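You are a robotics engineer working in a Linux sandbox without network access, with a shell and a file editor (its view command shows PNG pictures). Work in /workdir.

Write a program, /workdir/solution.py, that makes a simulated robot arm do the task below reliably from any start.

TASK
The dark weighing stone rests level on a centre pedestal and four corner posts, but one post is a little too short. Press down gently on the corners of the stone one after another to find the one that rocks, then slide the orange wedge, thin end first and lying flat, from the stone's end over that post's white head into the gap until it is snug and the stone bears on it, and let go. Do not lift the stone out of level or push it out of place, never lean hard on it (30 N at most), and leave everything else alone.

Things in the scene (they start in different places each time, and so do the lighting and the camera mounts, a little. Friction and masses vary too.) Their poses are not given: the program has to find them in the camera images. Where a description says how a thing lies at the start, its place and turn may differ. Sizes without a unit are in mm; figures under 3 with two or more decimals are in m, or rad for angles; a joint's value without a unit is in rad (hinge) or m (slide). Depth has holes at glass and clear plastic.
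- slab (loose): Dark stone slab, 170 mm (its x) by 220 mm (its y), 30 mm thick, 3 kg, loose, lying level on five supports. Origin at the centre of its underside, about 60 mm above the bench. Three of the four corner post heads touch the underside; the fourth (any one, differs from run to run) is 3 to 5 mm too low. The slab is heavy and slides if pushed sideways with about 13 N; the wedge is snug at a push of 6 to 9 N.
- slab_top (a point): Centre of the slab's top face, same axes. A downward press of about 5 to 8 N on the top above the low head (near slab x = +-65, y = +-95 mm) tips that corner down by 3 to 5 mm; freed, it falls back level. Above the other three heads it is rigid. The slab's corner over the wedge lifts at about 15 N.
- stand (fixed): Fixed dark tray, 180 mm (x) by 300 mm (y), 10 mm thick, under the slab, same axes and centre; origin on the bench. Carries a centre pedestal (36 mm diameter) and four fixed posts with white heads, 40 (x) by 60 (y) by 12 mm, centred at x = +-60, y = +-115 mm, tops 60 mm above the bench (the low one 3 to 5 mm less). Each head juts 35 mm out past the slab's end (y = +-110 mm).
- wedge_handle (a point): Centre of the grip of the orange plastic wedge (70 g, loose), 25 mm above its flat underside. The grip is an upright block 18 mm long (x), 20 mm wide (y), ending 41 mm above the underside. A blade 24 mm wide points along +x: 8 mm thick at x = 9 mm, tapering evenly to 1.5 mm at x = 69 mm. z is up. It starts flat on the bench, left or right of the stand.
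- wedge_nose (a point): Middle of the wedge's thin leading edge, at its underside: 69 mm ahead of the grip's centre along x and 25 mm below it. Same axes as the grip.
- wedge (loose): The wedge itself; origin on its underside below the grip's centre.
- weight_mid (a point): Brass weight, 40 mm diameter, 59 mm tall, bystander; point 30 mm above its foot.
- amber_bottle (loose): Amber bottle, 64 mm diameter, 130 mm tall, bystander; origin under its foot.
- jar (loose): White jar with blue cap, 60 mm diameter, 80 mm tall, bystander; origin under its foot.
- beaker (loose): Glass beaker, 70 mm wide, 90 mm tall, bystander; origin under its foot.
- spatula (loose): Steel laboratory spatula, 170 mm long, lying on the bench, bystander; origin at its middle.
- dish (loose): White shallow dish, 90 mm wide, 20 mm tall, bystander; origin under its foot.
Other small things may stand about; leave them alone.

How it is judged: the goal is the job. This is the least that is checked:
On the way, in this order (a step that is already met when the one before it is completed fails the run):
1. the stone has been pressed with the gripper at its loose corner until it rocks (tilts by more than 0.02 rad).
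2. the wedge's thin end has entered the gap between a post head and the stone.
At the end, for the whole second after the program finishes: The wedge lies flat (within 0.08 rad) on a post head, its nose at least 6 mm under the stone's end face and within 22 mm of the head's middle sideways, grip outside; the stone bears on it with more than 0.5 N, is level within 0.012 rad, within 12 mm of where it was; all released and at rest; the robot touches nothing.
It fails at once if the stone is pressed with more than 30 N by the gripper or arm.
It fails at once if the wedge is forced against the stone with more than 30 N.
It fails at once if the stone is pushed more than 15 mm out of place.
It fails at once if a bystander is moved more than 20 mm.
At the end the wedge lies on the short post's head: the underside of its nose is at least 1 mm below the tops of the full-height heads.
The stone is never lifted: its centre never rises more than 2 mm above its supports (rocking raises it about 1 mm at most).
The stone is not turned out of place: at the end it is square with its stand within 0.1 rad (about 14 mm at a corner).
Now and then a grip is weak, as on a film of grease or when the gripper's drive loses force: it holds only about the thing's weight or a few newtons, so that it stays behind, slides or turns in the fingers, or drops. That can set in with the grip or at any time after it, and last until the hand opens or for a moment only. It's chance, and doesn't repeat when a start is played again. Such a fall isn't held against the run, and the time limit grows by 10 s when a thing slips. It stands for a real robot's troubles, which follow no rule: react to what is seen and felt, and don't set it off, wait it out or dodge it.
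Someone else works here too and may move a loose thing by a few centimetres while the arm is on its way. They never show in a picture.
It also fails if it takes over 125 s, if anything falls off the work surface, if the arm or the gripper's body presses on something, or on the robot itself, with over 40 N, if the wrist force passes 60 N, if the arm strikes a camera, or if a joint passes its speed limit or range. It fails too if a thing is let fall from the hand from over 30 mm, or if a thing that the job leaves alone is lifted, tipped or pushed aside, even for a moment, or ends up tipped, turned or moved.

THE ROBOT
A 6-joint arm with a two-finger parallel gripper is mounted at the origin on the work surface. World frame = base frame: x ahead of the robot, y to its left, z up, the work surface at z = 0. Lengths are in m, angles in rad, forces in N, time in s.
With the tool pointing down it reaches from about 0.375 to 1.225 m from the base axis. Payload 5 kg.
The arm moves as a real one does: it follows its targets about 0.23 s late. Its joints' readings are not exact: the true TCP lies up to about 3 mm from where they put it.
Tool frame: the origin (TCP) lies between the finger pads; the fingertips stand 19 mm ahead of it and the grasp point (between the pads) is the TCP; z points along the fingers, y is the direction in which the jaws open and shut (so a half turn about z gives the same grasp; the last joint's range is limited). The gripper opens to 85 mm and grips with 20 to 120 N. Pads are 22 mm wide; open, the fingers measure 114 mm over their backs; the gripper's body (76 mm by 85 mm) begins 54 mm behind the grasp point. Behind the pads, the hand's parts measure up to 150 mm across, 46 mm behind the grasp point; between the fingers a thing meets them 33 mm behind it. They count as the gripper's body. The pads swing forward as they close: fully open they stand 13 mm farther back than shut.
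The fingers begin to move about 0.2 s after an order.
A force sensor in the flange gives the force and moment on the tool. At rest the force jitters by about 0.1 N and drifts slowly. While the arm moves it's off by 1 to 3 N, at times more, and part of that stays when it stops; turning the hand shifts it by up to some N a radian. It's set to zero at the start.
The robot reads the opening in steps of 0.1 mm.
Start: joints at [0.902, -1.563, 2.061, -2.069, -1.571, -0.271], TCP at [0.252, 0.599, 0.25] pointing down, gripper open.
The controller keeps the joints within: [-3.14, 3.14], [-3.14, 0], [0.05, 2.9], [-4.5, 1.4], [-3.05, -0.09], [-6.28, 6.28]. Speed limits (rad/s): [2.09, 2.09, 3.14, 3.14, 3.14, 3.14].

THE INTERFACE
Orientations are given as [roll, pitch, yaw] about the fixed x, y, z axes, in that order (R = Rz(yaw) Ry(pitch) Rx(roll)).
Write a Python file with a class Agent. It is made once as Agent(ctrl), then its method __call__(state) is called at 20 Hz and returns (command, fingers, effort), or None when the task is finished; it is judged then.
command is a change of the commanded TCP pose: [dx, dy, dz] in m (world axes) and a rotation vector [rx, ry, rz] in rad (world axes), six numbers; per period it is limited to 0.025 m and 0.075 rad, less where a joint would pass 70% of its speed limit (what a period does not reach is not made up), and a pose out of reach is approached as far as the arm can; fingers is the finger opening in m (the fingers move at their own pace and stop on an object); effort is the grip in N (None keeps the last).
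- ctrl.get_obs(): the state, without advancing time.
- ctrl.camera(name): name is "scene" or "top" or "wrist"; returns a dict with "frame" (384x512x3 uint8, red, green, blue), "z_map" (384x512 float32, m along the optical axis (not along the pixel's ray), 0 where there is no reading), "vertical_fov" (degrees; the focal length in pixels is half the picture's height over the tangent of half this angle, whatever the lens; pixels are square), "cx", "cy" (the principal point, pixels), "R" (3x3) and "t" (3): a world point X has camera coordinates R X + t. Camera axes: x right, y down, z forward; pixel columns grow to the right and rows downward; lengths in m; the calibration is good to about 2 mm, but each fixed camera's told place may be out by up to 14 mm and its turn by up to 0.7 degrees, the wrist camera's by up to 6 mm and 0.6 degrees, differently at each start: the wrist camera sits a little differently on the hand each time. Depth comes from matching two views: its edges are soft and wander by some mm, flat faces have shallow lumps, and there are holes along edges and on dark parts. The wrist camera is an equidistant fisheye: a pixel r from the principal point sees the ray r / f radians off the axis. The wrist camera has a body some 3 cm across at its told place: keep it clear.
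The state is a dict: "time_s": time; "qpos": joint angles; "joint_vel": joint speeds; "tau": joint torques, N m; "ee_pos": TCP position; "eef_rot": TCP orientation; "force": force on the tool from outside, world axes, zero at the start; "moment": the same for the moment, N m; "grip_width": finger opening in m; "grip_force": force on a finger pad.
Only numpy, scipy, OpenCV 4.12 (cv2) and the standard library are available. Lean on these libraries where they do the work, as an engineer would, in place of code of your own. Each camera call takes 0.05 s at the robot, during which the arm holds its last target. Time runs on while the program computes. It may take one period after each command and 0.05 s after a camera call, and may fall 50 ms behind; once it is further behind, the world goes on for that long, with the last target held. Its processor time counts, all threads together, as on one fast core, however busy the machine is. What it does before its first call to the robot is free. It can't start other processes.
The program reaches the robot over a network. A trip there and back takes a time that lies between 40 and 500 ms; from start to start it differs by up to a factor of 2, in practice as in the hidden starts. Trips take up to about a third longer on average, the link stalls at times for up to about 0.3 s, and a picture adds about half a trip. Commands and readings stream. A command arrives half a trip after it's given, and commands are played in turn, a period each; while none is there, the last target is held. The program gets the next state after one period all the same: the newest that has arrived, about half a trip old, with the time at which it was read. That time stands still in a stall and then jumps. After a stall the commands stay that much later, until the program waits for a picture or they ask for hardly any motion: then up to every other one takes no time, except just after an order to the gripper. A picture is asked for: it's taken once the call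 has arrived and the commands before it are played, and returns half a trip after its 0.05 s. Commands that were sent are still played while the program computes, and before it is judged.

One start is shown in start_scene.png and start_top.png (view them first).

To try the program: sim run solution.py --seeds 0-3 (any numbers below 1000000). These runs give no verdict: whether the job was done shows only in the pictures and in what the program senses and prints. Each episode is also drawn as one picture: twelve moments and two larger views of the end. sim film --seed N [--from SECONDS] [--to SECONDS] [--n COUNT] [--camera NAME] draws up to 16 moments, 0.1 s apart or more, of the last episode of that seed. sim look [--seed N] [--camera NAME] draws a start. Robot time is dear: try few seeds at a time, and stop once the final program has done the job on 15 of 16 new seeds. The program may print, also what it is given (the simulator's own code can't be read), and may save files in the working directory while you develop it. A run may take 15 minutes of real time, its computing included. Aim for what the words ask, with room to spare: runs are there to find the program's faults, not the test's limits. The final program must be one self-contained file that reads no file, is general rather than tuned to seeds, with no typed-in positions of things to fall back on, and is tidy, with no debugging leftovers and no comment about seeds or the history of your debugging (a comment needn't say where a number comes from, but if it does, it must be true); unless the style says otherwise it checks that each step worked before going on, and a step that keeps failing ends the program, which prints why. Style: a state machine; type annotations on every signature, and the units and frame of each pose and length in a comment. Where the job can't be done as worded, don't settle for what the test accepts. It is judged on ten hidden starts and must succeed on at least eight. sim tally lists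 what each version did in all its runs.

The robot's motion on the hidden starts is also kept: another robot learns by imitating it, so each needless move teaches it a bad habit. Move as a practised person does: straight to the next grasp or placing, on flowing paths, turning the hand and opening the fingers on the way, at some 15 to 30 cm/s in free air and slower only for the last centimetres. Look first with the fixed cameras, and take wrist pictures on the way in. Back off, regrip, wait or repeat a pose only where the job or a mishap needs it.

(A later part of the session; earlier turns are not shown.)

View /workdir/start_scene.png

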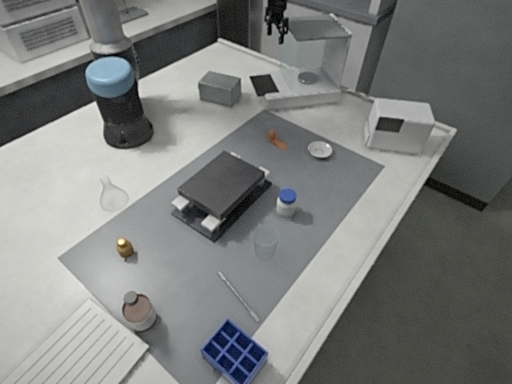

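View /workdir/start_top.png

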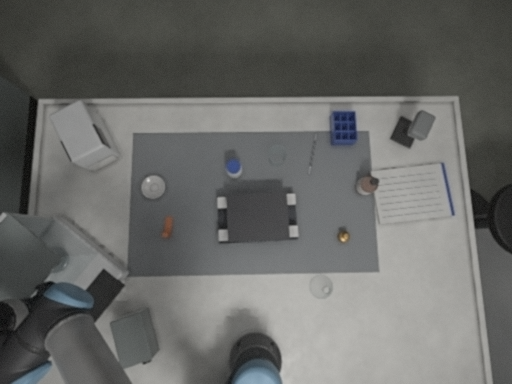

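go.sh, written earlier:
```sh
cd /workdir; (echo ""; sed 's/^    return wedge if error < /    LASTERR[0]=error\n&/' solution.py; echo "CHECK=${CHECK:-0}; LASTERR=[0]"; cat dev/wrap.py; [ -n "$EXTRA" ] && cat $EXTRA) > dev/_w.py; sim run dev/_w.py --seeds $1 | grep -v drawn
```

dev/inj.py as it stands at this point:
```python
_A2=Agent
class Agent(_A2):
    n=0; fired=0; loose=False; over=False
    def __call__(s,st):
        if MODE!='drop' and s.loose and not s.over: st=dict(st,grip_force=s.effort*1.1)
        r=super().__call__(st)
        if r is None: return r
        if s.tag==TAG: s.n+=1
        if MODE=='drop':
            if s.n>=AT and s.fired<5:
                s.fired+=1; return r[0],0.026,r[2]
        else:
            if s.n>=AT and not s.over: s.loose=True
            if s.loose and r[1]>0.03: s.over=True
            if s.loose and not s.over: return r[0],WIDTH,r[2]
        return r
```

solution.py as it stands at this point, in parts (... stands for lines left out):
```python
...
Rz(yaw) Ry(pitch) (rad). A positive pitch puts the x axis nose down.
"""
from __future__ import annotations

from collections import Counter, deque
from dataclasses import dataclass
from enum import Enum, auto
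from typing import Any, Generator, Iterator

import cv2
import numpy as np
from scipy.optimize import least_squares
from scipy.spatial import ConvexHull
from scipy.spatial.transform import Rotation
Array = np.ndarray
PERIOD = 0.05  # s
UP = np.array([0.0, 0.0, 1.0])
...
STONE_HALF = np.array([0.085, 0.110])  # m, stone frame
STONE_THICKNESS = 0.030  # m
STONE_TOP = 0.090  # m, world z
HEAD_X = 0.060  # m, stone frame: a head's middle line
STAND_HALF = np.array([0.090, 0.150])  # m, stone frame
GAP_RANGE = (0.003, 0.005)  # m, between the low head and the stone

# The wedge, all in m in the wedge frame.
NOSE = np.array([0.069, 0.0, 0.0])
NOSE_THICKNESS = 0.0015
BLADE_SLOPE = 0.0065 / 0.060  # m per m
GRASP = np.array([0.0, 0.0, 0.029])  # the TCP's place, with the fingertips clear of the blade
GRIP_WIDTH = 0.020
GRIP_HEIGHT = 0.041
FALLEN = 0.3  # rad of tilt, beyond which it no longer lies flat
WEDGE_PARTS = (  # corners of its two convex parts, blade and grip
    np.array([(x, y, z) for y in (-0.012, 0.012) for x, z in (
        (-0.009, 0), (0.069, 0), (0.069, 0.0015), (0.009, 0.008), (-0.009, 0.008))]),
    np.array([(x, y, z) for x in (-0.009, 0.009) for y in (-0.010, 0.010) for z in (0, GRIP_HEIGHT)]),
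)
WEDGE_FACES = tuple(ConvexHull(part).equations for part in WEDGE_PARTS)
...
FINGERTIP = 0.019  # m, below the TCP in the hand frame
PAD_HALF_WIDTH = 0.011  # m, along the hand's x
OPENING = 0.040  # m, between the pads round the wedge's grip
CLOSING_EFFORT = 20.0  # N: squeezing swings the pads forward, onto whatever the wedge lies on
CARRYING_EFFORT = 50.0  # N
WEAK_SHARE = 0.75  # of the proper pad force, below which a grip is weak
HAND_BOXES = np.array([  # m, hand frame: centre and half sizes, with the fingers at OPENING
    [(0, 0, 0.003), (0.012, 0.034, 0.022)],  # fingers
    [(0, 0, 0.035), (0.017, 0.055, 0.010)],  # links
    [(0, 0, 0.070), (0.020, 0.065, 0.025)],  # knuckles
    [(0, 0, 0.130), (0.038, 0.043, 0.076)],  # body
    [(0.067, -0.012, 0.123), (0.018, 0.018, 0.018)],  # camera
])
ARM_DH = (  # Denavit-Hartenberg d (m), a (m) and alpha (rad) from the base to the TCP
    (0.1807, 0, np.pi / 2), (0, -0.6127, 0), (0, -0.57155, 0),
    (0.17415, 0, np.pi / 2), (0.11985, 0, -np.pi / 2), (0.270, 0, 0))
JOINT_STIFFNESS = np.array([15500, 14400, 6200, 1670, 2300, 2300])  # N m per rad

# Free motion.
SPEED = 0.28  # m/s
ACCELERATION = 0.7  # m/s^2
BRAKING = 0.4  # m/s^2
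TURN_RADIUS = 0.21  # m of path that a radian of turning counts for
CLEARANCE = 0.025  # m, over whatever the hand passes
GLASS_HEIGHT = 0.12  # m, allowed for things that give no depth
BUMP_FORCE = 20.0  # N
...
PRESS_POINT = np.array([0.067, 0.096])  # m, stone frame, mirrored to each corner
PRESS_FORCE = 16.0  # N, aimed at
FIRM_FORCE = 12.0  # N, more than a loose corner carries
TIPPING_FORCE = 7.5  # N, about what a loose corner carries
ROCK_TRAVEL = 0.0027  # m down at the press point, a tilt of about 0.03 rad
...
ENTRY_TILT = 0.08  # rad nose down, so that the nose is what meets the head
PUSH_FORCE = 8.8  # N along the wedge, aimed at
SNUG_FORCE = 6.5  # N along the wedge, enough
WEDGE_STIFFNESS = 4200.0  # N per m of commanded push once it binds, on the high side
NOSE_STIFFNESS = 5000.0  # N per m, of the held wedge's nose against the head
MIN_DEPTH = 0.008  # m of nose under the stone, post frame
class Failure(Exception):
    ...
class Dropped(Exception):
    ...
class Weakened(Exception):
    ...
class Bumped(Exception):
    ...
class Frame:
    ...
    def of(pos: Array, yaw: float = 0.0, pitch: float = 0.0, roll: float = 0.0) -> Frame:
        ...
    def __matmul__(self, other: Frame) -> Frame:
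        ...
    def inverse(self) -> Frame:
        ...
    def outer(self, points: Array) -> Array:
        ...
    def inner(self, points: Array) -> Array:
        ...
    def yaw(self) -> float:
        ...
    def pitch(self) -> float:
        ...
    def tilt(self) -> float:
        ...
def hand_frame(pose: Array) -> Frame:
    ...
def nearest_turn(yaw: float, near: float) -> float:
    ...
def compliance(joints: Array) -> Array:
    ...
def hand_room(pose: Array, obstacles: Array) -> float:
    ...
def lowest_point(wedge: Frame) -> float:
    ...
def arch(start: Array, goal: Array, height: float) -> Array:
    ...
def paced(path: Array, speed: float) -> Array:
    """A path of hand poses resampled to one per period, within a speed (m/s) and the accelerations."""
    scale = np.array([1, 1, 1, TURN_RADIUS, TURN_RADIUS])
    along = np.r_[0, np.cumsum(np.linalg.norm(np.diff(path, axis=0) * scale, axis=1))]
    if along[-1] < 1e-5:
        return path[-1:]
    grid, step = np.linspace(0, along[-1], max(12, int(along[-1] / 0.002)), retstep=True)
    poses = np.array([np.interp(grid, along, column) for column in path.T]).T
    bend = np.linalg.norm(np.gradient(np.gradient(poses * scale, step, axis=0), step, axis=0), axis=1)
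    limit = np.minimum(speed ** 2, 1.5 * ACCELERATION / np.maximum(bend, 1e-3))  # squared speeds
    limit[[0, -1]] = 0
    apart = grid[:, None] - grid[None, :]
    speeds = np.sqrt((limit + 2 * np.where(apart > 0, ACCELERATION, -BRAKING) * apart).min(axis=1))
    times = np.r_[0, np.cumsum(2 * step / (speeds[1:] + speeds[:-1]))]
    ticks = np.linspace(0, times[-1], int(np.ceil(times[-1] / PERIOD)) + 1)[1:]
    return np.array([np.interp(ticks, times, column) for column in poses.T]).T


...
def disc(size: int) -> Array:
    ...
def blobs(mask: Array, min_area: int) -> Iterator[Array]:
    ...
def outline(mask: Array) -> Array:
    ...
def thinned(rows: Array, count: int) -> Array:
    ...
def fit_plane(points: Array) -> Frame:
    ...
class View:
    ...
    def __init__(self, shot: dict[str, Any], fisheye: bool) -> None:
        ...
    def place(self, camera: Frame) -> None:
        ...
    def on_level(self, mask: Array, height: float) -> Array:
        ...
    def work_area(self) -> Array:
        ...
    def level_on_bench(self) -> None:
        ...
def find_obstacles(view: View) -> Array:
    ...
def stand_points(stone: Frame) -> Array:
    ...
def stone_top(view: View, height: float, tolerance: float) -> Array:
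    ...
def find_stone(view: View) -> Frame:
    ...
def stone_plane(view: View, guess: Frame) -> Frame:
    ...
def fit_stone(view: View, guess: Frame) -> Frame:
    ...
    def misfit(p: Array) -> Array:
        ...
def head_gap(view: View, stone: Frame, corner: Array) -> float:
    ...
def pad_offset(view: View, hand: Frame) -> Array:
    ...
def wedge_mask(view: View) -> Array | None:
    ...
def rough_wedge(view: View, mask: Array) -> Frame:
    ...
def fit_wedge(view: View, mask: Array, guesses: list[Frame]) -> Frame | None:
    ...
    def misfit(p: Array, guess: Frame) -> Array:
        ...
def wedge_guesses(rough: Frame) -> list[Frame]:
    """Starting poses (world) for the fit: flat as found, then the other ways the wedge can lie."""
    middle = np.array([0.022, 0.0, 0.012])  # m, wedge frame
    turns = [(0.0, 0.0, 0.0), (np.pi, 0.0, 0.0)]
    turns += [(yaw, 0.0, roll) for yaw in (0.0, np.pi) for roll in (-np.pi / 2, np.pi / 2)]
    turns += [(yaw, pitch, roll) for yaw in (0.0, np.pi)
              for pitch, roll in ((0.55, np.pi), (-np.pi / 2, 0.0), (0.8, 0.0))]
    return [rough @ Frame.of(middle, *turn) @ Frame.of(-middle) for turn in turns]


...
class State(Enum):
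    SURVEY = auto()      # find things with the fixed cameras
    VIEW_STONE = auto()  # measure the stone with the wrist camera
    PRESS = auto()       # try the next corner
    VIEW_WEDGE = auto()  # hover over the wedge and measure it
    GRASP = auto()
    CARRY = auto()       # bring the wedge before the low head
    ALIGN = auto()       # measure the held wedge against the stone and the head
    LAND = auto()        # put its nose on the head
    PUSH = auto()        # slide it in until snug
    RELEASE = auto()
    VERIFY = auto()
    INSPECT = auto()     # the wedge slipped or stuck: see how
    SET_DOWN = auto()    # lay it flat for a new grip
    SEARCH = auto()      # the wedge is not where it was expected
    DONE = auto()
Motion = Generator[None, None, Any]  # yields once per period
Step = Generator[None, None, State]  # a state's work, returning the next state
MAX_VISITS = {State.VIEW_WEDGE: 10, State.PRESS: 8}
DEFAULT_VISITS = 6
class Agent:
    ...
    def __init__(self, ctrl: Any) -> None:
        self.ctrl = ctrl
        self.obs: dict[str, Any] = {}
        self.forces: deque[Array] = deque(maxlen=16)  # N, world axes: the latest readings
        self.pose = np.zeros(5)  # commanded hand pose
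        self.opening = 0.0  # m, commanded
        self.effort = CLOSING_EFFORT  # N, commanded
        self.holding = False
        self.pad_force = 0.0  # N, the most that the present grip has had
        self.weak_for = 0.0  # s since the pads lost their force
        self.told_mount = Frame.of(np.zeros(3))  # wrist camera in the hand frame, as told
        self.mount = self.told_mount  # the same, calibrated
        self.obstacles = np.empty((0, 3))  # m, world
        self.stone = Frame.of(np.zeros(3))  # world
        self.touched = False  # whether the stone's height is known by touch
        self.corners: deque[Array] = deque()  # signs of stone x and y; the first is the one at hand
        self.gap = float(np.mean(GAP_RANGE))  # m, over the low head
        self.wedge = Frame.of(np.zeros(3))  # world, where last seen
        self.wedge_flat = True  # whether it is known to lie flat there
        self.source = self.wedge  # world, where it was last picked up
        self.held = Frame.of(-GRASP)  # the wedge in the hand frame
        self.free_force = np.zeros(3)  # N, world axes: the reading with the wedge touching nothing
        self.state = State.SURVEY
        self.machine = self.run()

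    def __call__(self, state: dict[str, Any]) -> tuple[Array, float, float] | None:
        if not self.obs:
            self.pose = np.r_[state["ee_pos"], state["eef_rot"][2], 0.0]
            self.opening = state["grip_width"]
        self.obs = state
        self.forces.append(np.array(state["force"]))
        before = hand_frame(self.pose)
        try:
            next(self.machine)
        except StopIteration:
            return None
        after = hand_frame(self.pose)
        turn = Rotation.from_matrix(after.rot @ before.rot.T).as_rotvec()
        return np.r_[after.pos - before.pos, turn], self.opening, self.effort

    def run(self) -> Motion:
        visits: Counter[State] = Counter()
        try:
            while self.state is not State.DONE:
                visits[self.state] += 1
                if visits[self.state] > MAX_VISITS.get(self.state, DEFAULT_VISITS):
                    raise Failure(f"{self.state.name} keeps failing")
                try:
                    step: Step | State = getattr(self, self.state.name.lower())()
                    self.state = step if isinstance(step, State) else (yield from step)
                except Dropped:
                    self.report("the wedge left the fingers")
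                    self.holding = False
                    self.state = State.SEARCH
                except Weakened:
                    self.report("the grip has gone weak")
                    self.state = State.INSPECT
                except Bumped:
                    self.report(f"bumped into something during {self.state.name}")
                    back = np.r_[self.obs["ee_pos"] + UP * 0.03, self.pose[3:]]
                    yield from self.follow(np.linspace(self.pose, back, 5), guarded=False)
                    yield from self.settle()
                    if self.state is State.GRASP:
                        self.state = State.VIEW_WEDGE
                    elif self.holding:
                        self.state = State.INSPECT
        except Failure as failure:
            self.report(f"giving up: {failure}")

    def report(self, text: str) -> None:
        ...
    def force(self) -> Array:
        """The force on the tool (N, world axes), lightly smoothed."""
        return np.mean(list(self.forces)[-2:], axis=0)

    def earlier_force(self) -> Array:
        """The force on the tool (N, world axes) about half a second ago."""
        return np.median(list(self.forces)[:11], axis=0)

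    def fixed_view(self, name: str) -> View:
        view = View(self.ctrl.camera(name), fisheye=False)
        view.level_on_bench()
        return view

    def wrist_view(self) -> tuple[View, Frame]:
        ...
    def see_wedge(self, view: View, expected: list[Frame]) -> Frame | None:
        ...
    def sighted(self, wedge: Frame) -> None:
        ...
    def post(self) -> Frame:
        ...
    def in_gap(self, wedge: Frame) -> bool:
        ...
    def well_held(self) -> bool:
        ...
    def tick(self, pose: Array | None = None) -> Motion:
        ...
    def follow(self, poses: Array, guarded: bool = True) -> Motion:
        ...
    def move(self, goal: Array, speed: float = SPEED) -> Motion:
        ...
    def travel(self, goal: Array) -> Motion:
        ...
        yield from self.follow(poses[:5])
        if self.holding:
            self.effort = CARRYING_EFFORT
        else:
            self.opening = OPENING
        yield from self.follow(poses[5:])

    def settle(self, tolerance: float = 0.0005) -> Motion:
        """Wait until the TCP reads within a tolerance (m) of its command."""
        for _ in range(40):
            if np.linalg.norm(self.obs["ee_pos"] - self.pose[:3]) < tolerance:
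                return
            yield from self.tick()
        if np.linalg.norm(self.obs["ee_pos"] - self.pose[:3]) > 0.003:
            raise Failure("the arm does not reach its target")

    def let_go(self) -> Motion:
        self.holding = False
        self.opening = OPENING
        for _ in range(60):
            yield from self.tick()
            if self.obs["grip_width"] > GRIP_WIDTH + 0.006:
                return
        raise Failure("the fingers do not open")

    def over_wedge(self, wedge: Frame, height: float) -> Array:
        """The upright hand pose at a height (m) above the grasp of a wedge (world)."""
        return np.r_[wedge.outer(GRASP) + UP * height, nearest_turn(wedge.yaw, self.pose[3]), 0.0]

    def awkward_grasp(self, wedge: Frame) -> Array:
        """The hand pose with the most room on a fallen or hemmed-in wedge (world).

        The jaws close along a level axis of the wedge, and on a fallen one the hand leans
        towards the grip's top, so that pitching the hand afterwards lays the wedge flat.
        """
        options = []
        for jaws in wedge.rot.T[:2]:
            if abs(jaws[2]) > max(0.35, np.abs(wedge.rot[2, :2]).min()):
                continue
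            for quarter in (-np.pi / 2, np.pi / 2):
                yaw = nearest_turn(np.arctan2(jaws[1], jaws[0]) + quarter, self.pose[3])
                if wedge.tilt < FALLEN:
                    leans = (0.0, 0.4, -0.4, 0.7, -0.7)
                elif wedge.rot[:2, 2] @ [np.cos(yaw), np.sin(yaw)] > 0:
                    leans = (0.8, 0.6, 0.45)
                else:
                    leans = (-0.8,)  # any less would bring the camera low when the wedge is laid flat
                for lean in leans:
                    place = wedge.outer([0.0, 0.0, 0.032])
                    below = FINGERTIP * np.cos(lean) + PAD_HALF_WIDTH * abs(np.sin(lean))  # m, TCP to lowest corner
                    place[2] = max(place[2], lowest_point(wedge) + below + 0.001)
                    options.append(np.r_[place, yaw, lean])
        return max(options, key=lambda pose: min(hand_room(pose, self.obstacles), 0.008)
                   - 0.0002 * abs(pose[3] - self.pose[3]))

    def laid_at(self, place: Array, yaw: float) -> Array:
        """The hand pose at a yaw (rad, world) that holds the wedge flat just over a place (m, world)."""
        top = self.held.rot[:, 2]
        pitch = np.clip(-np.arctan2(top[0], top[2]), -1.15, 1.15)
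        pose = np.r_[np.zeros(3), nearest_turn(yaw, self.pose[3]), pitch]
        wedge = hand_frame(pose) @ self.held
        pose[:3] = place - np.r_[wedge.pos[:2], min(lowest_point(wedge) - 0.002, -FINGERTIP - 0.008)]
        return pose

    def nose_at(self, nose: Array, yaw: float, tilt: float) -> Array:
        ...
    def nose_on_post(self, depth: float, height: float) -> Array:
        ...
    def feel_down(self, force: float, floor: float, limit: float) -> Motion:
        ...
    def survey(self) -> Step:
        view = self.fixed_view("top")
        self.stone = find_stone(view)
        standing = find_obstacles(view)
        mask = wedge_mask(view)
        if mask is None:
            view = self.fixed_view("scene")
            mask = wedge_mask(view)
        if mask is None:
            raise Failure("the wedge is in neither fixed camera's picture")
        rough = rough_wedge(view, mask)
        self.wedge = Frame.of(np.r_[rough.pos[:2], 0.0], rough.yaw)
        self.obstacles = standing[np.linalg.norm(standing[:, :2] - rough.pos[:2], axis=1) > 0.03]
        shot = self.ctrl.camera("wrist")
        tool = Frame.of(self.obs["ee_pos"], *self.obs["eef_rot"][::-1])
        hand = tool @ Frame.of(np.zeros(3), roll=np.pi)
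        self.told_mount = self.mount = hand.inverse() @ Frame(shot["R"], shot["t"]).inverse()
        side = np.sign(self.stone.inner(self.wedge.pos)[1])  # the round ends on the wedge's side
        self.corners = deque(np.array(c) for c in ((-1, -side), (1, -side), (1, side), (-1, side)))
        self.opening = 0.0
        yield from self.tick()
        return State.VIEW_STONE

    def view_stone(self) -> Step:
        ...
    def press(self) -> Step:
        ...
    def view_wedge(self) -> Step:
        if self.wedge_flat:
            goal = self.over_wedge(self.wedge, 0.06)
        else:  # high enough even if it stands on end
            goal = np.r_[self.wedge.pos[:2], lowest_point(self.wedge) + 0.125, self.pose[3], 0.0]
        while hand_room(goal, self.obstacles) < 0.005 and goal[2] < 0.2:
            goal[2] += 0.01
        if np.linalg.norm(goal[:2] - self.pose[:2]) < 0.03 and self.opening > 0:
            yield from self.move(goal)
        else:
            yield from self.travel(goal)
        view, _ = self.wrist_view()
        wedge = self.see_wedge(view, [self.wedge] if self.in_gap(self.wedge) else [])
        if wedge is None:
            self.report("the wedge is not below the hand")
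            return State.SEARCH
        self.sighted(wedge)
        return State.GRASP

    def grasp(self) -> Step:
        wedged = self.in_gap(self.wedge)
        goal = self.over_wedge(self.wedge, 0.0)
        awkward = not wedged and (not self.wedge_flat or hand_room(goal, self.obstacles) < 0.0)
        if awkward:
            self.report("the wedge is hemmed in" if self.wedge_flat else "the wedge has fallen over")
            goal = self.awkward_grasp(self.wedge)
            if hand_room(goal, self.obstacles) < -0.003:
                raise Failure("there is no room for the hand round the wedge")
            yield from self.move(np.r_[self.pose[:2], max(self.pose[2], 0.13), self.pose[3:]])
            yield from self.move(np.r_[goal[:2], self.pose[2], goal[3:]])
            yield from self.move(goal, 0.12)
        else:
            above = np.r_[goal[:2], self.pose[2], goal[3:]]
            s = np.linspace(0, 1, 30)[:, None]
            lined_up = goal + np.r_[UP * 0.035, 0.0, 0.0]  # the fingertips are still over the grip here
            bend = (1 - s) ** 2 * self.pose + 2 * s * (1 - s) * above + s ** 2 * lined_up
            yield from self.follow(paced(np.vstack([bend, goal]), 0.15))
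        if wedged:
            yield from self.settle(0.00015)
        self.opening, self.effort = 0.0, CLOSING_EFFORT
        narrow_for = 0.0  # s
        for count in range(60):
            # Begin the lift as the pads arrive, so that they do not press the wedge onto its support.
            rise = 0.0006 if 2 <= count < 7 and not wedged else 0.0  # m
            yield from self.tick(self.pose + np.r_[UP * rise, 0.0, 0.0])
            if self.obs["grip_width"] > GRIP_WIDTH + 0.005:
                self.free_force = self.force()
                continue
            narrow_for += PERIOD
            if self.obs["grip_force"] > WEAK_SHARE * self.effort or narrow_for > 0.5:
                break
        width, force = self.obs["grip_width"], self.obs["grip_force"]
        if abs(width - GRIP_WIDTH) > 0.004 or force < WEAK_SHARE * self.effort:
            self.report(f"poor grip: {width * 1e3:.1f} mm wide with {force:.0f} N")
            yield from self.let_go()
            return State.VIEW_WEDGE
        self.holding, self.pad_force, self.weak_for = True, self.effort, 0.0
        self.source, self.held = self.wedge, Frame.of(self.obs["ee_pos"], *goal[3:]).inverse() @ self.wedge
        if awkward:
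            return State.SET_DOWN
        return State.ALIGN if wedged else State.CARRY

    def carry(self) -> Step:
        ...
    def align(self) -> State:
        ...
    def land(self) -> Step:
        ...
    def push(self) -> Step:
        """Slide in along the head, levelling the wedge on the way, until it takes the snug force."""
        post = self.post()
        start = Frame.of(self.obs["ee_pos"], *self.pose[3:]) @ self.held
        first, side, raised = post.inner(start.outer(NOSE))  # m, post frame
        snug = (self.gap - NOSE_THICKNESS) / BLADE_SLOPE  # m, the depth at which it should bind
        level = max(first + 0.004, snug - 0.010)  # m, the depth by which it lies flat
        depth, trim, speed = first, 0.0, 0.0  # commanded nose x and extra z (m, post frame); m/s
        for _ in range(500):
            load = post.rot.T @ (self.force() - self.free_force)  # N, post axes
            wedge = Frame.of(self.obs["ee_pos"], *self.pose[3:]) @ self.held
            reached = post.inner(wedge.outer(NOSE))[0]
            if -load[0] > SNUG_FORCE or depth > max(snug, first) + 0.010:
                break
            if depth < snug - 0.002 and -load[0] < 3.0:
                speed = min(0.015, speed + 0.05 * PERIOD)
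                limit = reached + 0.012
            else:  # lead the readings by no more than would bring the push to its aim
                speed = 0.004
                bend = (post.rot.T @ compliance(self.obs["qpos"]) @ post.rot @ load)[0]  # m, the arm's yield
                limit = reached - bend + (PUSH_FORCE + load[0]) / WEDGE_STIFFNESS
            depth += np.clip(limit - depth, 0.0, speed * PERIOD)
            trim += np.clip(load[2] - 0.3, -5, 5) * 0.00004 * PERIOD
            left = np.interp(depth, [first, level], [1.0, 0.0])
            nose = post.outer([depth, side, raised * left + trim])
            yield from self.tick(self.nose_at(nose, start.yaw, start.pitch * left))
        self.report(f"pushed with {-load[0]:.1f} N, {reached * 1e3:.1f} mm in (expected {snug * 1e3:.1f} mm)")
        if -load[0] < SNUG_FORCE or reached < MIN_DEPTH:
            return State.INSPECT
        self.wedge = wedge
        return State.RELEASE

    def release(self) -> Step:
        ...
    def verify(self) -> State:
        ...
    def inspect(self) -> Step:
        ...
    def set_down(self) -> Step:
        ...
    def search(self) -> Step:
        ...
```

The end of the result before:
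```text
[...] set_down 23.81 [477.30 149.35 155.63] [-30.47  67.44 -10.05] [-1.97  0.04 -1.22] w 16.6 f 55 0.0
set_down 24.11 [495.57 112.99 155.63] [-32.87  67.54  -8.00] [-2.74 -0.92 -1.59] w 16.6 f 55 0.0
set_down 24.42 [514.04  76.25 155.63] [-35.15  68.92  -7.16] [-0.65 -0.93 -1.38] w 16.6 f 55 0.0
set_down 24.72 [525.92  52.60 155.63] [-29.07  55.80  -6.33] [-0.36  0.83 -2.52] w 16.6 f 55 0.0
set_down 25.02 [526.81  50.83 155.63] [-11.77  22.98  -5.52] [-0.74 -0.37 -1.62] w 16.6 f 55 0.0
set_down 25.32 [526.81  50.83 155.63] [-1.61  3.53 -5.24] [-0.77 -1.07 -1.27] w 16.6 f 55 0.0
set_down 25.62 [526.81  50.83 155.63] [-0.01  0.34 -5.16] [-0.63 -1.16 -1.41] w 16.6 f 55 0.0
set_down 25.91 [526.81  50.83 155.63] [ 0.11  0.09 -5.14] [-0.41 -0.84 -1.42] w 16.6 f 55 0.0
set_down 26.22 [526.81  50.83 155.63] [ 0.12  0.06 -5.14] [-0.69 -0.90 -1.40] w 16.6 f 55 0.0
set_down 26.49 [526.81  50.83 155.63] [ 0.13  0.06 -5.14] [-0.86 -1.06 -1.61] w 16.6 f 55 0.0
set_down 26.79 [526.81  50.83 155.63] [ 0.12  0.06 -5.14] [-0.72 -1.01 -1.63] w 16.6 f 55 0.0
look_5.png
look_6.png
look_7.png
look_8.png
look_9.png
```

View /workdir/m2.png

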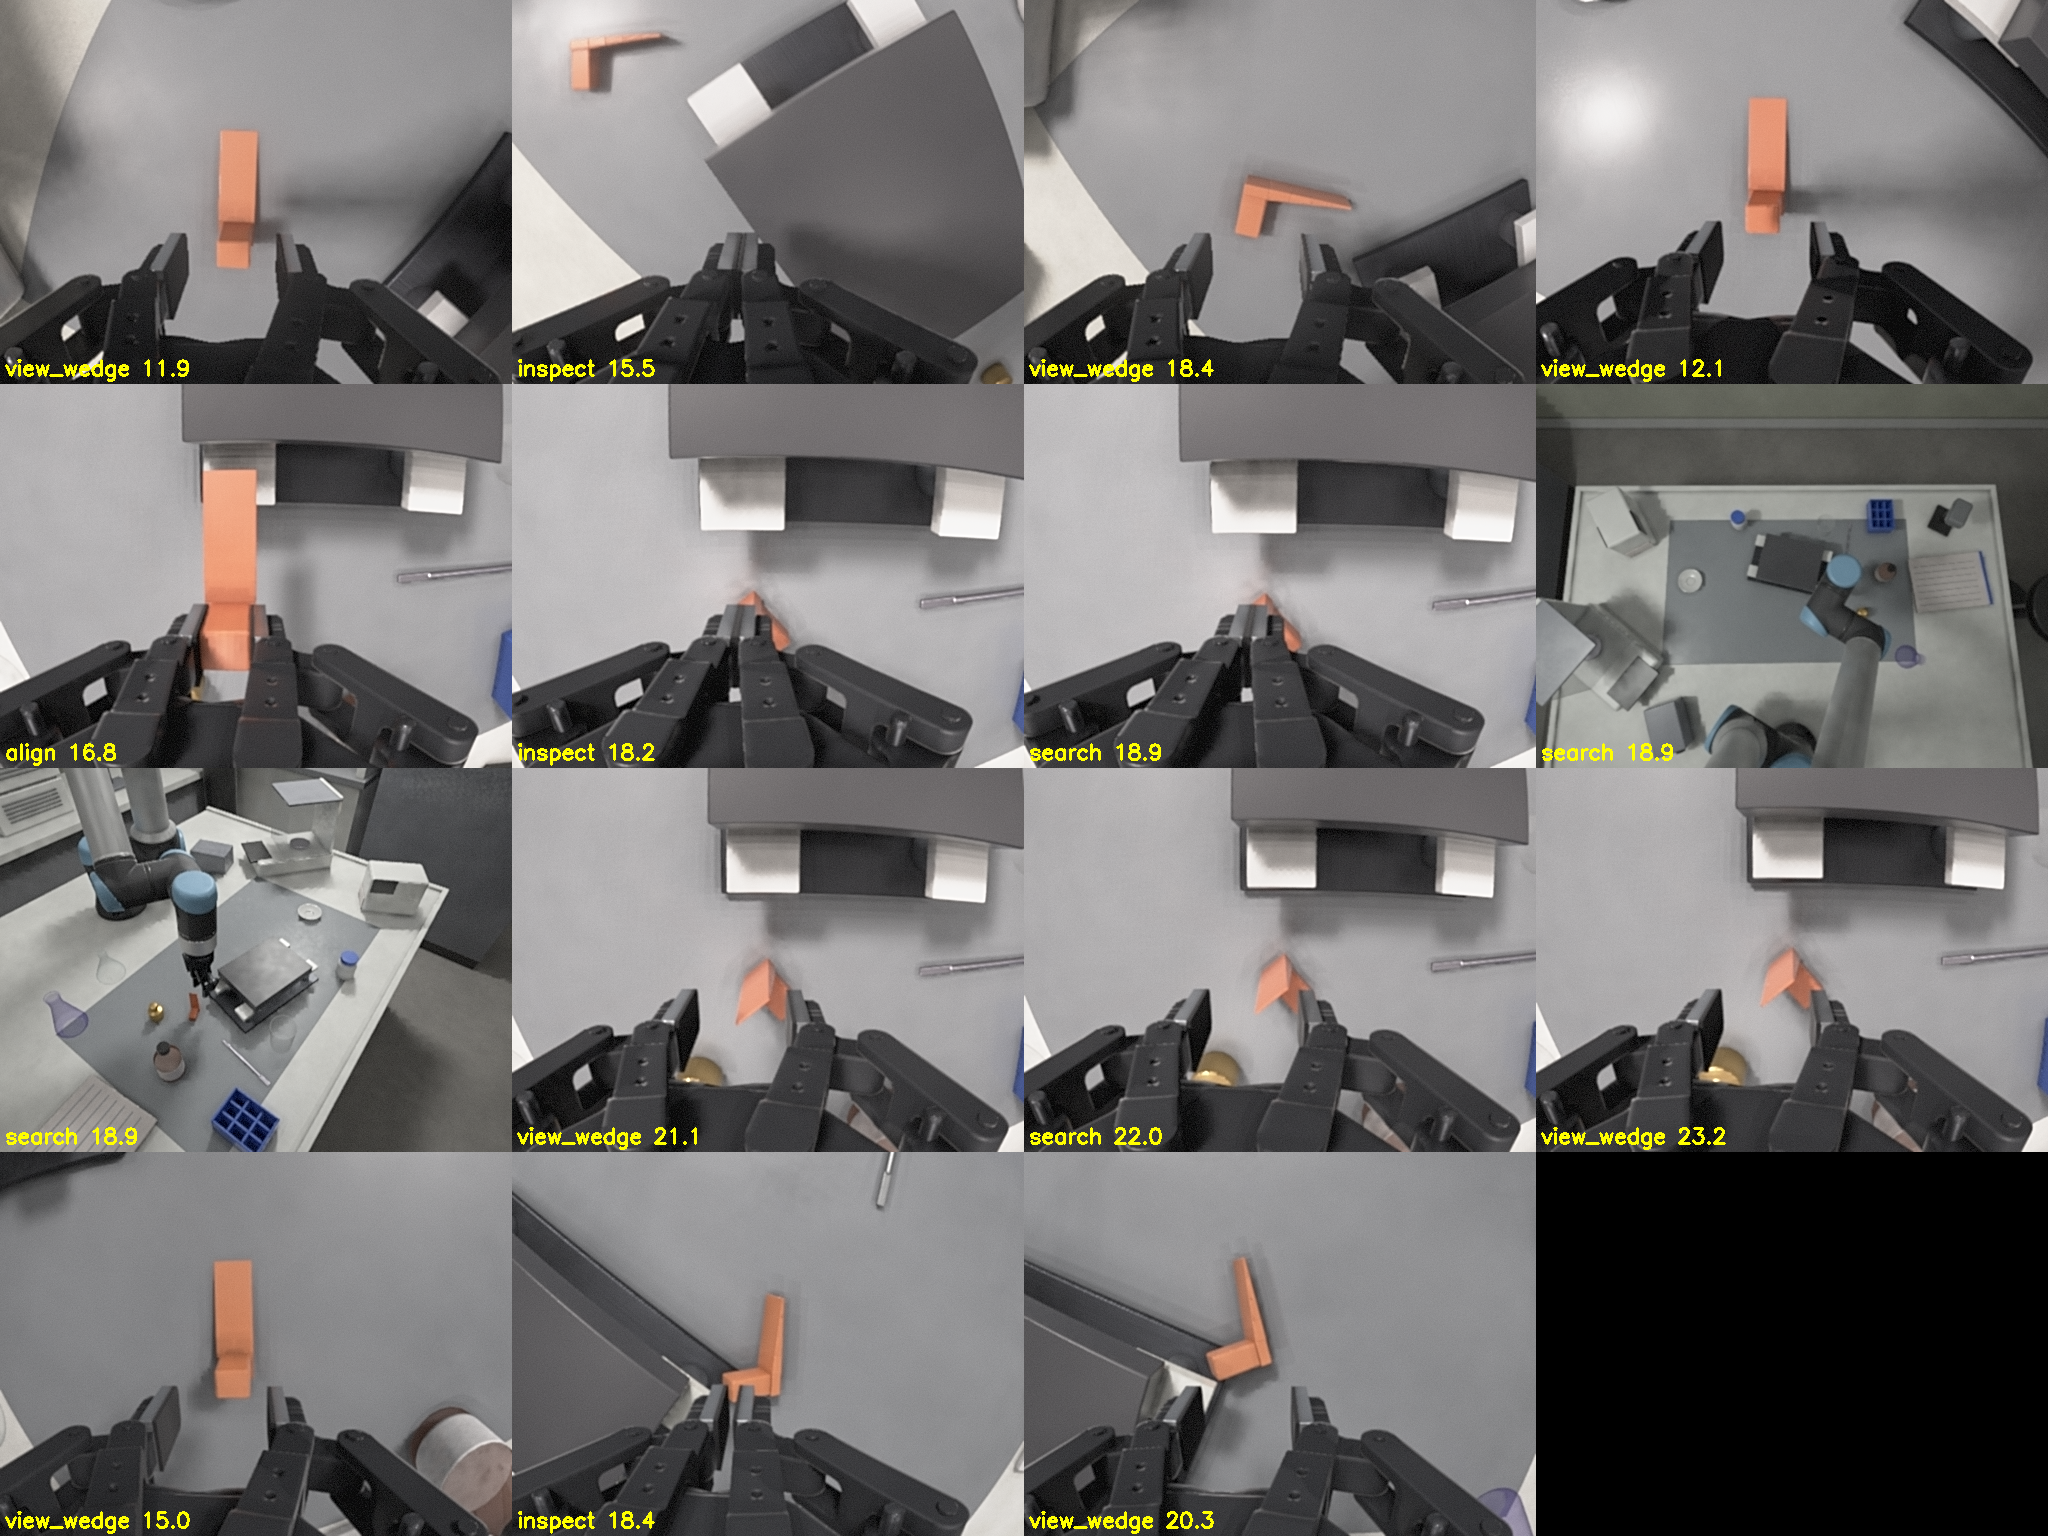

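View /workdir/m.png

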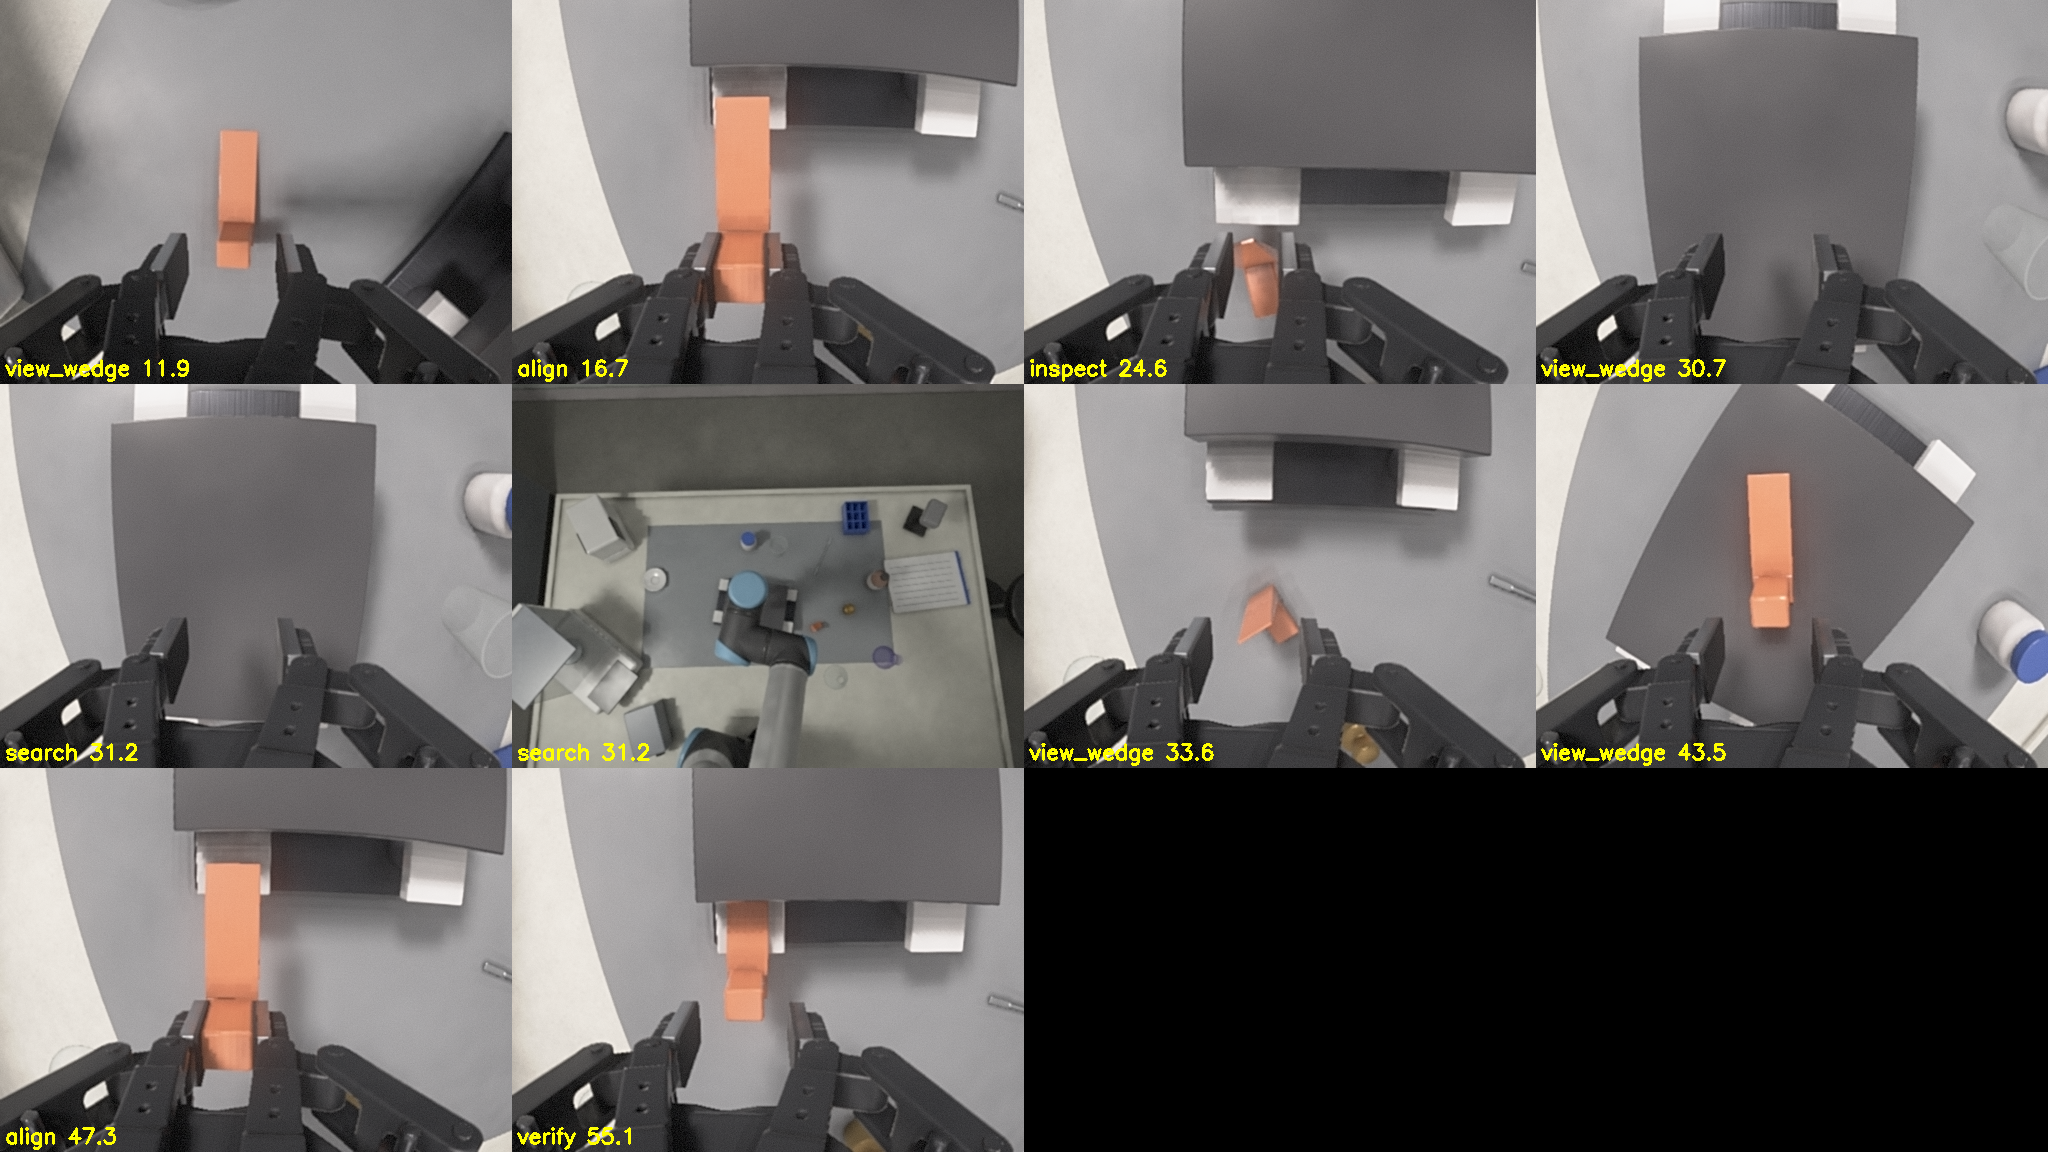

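```bash
cd /workdir; python3 - <<'E'
s=open('solution.py').read()
def rep(a,b):
    global s
    assert s.count(a)==1,(s.count(a),a)
    s=s.replace(a,b)
def between(a,b,new):
    global s
    i=s.index(a); j=s.index(b,i) if b else len(s)
    s=s[:i]+new+s[j:]
between("    def awkward_grasp","    def laid_at",'''    def awkward_grasp(self, wedge: Frame) -> Array:
        """A hand pose on a fallen or hemmed-in wedge (world), for taking it to the stone's top.

        The jaws close along a level axis of the wedge. Room for the hand counts most, and next
        how nearly pitching the hand afterwards lays the wedge flat.
        """
        steepest = max(0.35, np.abs(wedge.rot[2, :2]).min())
        yaws = [nearest_turn(np.arctan2(y, x) + quarter, self.pose[3])
                for x, y, z in wedge.rot.T[:2] if abs(z) <= steepest for quarter in (-np.pi / 2, np.pi / 2)]
        options = []
        for yaw, lean in product(yaws, (0.0, 0.25, -0.25, 0.5, -0.5, 0.8, -0.8)):
            top = Frame.of(np.zeros(3), yaw, lean).inner(wedge.rot[:, 2])
            blade_in_way = wedge.rot[2, 0] > 0.7 and top[2] < 0.45  # it stands on end: take the blade itself
            place = wedge.outer([0.05, 0.0, 0.002] if blade_in_way else [0.0, 0.0, 0.032])
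            below = FINGERTIP * np.cos(lean) + PAD_HALF_WIDTH * abs(np.sin(lean))  # m, TCP to lowest corner
            place[2] = max(place[2], lowest_point(wedge) + below + 0.001)
            pose = np.r_[place, yaw, lean]
            flat = -np.arctan2(top[0], top[2])  # rad, the pitch that lays it flat
            effort = (20 * abs(flat - np.clip(flat, *PITCH_RANGE)) + 10 * blade_in_way
                      + 2 * abs(flat) + abs(yaw - self.pose[3]))
            options.append((-min(hand_room(pose, self.obstacles), 0.005), effort, pose))
        return min(options, key=lambda option: option[:2])[2]

''')
rep("from typing","from itertools import product\nfrom typing")
rep("np.clip(-np.arctan2(top[0], top[2]), -1.15, 1.15)","np.clip(-np.arctan2(top[0], top[2]), *PITCH_RANGE)")
rep("ARM_DH = (","PITCH_RANGE = (-1.15, 0.8)  # rad: keeps body and camera off the surface that the wedge is laid on\nARM_DH = (")
rep("abs(width - GRIP_WIDTH) > 0.004 or","abs(width - GRIP_WIDTH) > 0.0045 or")
rep('''            goal = np.r_[self.wedge.pos[:2], lowest_point(self.wedge) + 0.125, self.pose[3], 0.0]
''','''            goal = np.r_[self.wedge.outer(WEDGE_MIDDLE)[:2], lowest_point(self.wedge) + 0.125, self.pose[3], 0.0]
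            goal[:3] = hand_frame(goal).outer([-0.025, 0.0, 0.0])  # seen ahead of the fingers
''')
rep("    middle = np.array([0.022, 0.0, 0.012])  # m, wedge frame\n","")
rep("Frame.of(middle, *turn) @ Frame.of(-middle)","Frame.of(WEDGE_MIDDLE, *turn) @ Frame.of(-WEDGE_MIDDLE)")
rep("NOSE_THICKNESS = 0.0015\n","WEDGE_MIDDLE = np.array([0.022, 0.0, 0.012])\nNOSE_THICKNESS = 0.0015\n")
rep('''    scale = np.array([1, 1, 1, TURN_RADIUS, TURN_RADIUS])
''','''    swing = np.abs(np.sin(path[:, 4])).max()  # turning a leaning hand swings the whole arm round
    scale = np.r_[1, 1, 1, TURN_RADIUS * (1 + swing), TURN_RADIUS * 1.5]
''')
between("    def settle(","    def let_go",'''    def settle(self, tolerance: float) -> Motion:
        """Wait until the TCP reads within a tolerance (m) of its command.

        If it comes to rest short of that, the controller has cut a command, which is then made up.
        """
        for _ in range(3):
            for _ in range(30):
                if np.linalg.norm(self.obs["ee_pos"] - self.pose[:3]) < tolerance:
                    return
                yield from self.tick()
            hand, goal = self.read_hand(), self.pose
            self.sent = hand
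            yield from self.move(goal)
        raise Failure("the arm does not reach its target")

''')
between("        before = hand_frame(self.pose)","    def run(",'''        try:
            next(self.machine)
        except StopIteration:
            return None
        before, self.sent = self.sent, hand_frame(self.pose)
        turn = Rotation.from_matrix(self.sent.rot @ before.rot.T).as_rotvec()
        return np.r_[self.sent.pos - before.pos, turn], self.opening, self.effort

''')
rep('''            hand, goal = self.read_hand(), self.pose
            self.sent = hand
            yield from self.move(goal)
''','''            self.sent = self.read_hand()
''')
rep('''            self.opening = state["grip_width"]
''','''            self.sent = hand_frame(self.pose)
            self.opening = state["grip_width"]
''')
rep('''        self.opening = 0.0  # m, commanded
''','''        self.sent = hand_frame(self.pose)  # world: the hand frame that the controller aims at
        self.opening = 0.0  # m, commanded
''')
rep('''    def fixed_view(''','''    def read_hand(self) -> Frame:
        """The hand frame in the world by the newest reading."""
        return Frame.of(self.obs["ee_pos"], *self.obs["eef_rot"][::-1]) @ Frame.of(np.zeros(3), roll=np.pi)

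    def fixed_view(''')
between("        tool = Frame.of(self.obs","        side = np.sign",'''        self.told_mount = self.mount = self.read_hand().inverse() @ Frame(shot["R"], shot["t"]).inverse()
''')
rep('Frame.of(self.obs["ee_pos"], *goal[3:]).inverse()','self.read_hand().inverse()')
rep('wedge = Frame.of(self.obs["ee_pos"], *self.pose[3:]) @ self.held','wedge = self.read_hand() @ self.held')
rep('start = Frame.of(self.obs["ee_pos"], *self.pose[3:]) @ self.held','start = self.read_hand() @ self.held')
rep("yield from self.settle()","yield from self.settle(0.002)")
rep('''            yield from self.move(goal, 0.12)
''','''            yield from self.settle(0.002)
            yield from self.move(goal, 0.12)
''')
open('solution.py','w').write(s)
s=open('dev/inj.py').read()
s=s.replace("grip_force=s.effort*1.1","grip_force=5. if MODE=='fake' else s.effort*1.1").replace("not s.over: return","not s.over and MODE!='fake': return")
open('dev/inj.py','w').write(s)
E
cat > dev/inj.sh <<'E'
cd /workdir; (echo "MODE='$1';TAG='$2';AT=$3;WIDTH=${5:-0}"; cat dev/inj.py) > dev/_x.py; EXTRA=dev/_x.py bash dev/go.sh $4 | grep -v "is firm"
E
bash dev/inj.sh drop carry 20 9; bash dev/inj.sh drop land 2 5; bash dev/inj.sh drop carry 24 7; CHECK=1 bash dev/inj.sh fake push 22 5
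```

```text
seed 9: ran (45.36 s, 0.16 s of it while the program computed)
  peaks (forces smoothed over 0.04 s; joint_speed as a share of its limit): {'wrist_N': 9.62, 'joint_speed': 0.58}; upsets: ['wedge was moved 22 mm at 11.3 s']
  printed:
      9.7 s  corner [-1. -1.] rocks: 6.2 N moves it 2.6 mm
     15.5 s  the grip has gone weak
     16.0 s  the wedge left the fingers
     18.3 s  the wedge has fallen over
     35.6 s  gap 3.3 mm; the wedge sits 1.7 mm and -0.000 rad off in the fingers
     42.1 s  pushed with 6.9 N, 18.4 mm in (expected 16.6 mm) [land err 0.19]
     43.4 s  nose 18.1 mm in, 0.9 mm off the middle, wedge tilted 0.006 rad, stone 0.005 rad [fit 0.61]
     43.4 s  done
    1799215284282102705.pkl mount [ 1.3  2.  -3.2] stone z 90.8
    {'survey': 0, 'view_stone': 5.9, 'press': 7.5, 'view_wedge': 8.8, 'grasp': 3.4, 'carry': 18.8, 'inspect': 0, 'search': 0, 'set_down': 2.9, 'land': 1.2, 'push': 6.5, 'release': 8.2, 'verify': 0}
1 run
seed 5: ran (55.38 s, 1.29 s of it while the program computed)
  peaks (forces smoothed over 0.04 s; joint_speed as a share of its limit): {'wrist_N': 9.45, 'joint_speed': 0.36}
  printed:
     10.2 s  corner [-1. -1.] rocks: 6.7 N moves it 2.4 mm
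     16.9 s  gap 4.2 mm; the wedge sits 1.9 mm and -0.001 rad off in the fingers
     18.3 s  the grip has gone weak
     18.9 s  the wedge left the fingers
     21.4 s  the wedge is not below the hand
     23.5 s  the wedge has fallen over
     28.4 s  poor grip: 0.0 mm wide with 0 N
     30.4 s  the wedge has fallen over
     44.5 s  gap 4.2 mm; the wedge sits 2.0 mm and 0.003 rad off in the fingers
     52.0 s  pushed with 6.8 N, 27.4 mm in (expected 24.9 mm) [land err 0.16]
     53.3 s  nose 26.6 mm in, 0.3 mm off the middle, wedge tilted 0.004 rad, stone 0.005 rad [fit 0.67]
     53.3 s  done
    1799215319821978356.pkl mount [-3.8  1.3  2.4] stone z 91.5
    {'survey': 0, 'view_stone': 5.2, 'press': 7.7, 'view_wedge': 9.2, 'grasp': 6.1, 'carry': 14.7, 'land': 2.9, 'inspect': 0, 'search': 0, 'set_down': 10.2, 'push': 6.7, 'release': 7.4, 'verify': 0}
1 run
seed 7: ran (22.47 s, 0.38 s of it while the program computed)
  peaks (forces smoothed over 0.04 s; joint_speed as a share of its limit): {'wrist_N': 13.39, 'joint_speed': 0.42}
  printed:
     12.4 s  corner [1. 1.] rocks: 6.5 N moves it 2.5 mm
     18.4 s  the grip has gone weak
     18.4 s  the wedge has dropped
     20.6 s  the wedge has fallen over
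     20.6 s  giving up: there is no room for the hand round the wedge
    1799215334647417223.pkl mount [ 0.6 -2.   0.9] stone z 91.7
    {'survey': 0, 'view_stone': 5.1, 'press': 14.7, 'view_wedge': 9.9, 'grasp': 3.5, 'carry': 4.8, 'inspect': 2.0}
1 run
seed 5: ran (45.48 s)
  peaks (forces smoothed over 0.04 s; joint_speed as a share of its limit): {'wrist_N': 11.35, 'joint_speed': 0.36}
  printed:
     10.2 s  corner [-1. -1.] rocks: 6.7 N moves it 2.4 mm [tilt 0.029]
     17.4 s  gap 4.1 mm; the wedge sits 1.9 mm and 0.003 rad off in the fingers
     21.9 s  the grip has gone weak
     21.9 s  letting go for a new grip
     27.4 s  the grip has gone weak
     27.4 s  letting go for a new grip
     35.7 s  pushed with 6.6 N, 26.0 mm in (expected 24.3 mm) [land err 1.69]
     37.1 s  nose 25.9 mm in, -0.1 mm off the middle, wedge tilted 0.007 rad, stone 0.004 rad [fit 0.70]
     37.1 s  done
    pull-out force 10.1 N squeeze [-2.4  0.5  3.3]
    1799215364537714921.pkl mount [-3.8  1.3  2.4] stone z 91.5
    {'survey': 0, 'view_stone': 5.2, 'press': 7.7, 'view_wedge': 8.7, 'grasp': 4.0, 'carry': 4.3, 'land': 1.6, 'push': 7.5, 'inspect': 1.2, 'release': 7.8, 'check': 12.0}
1 run
```

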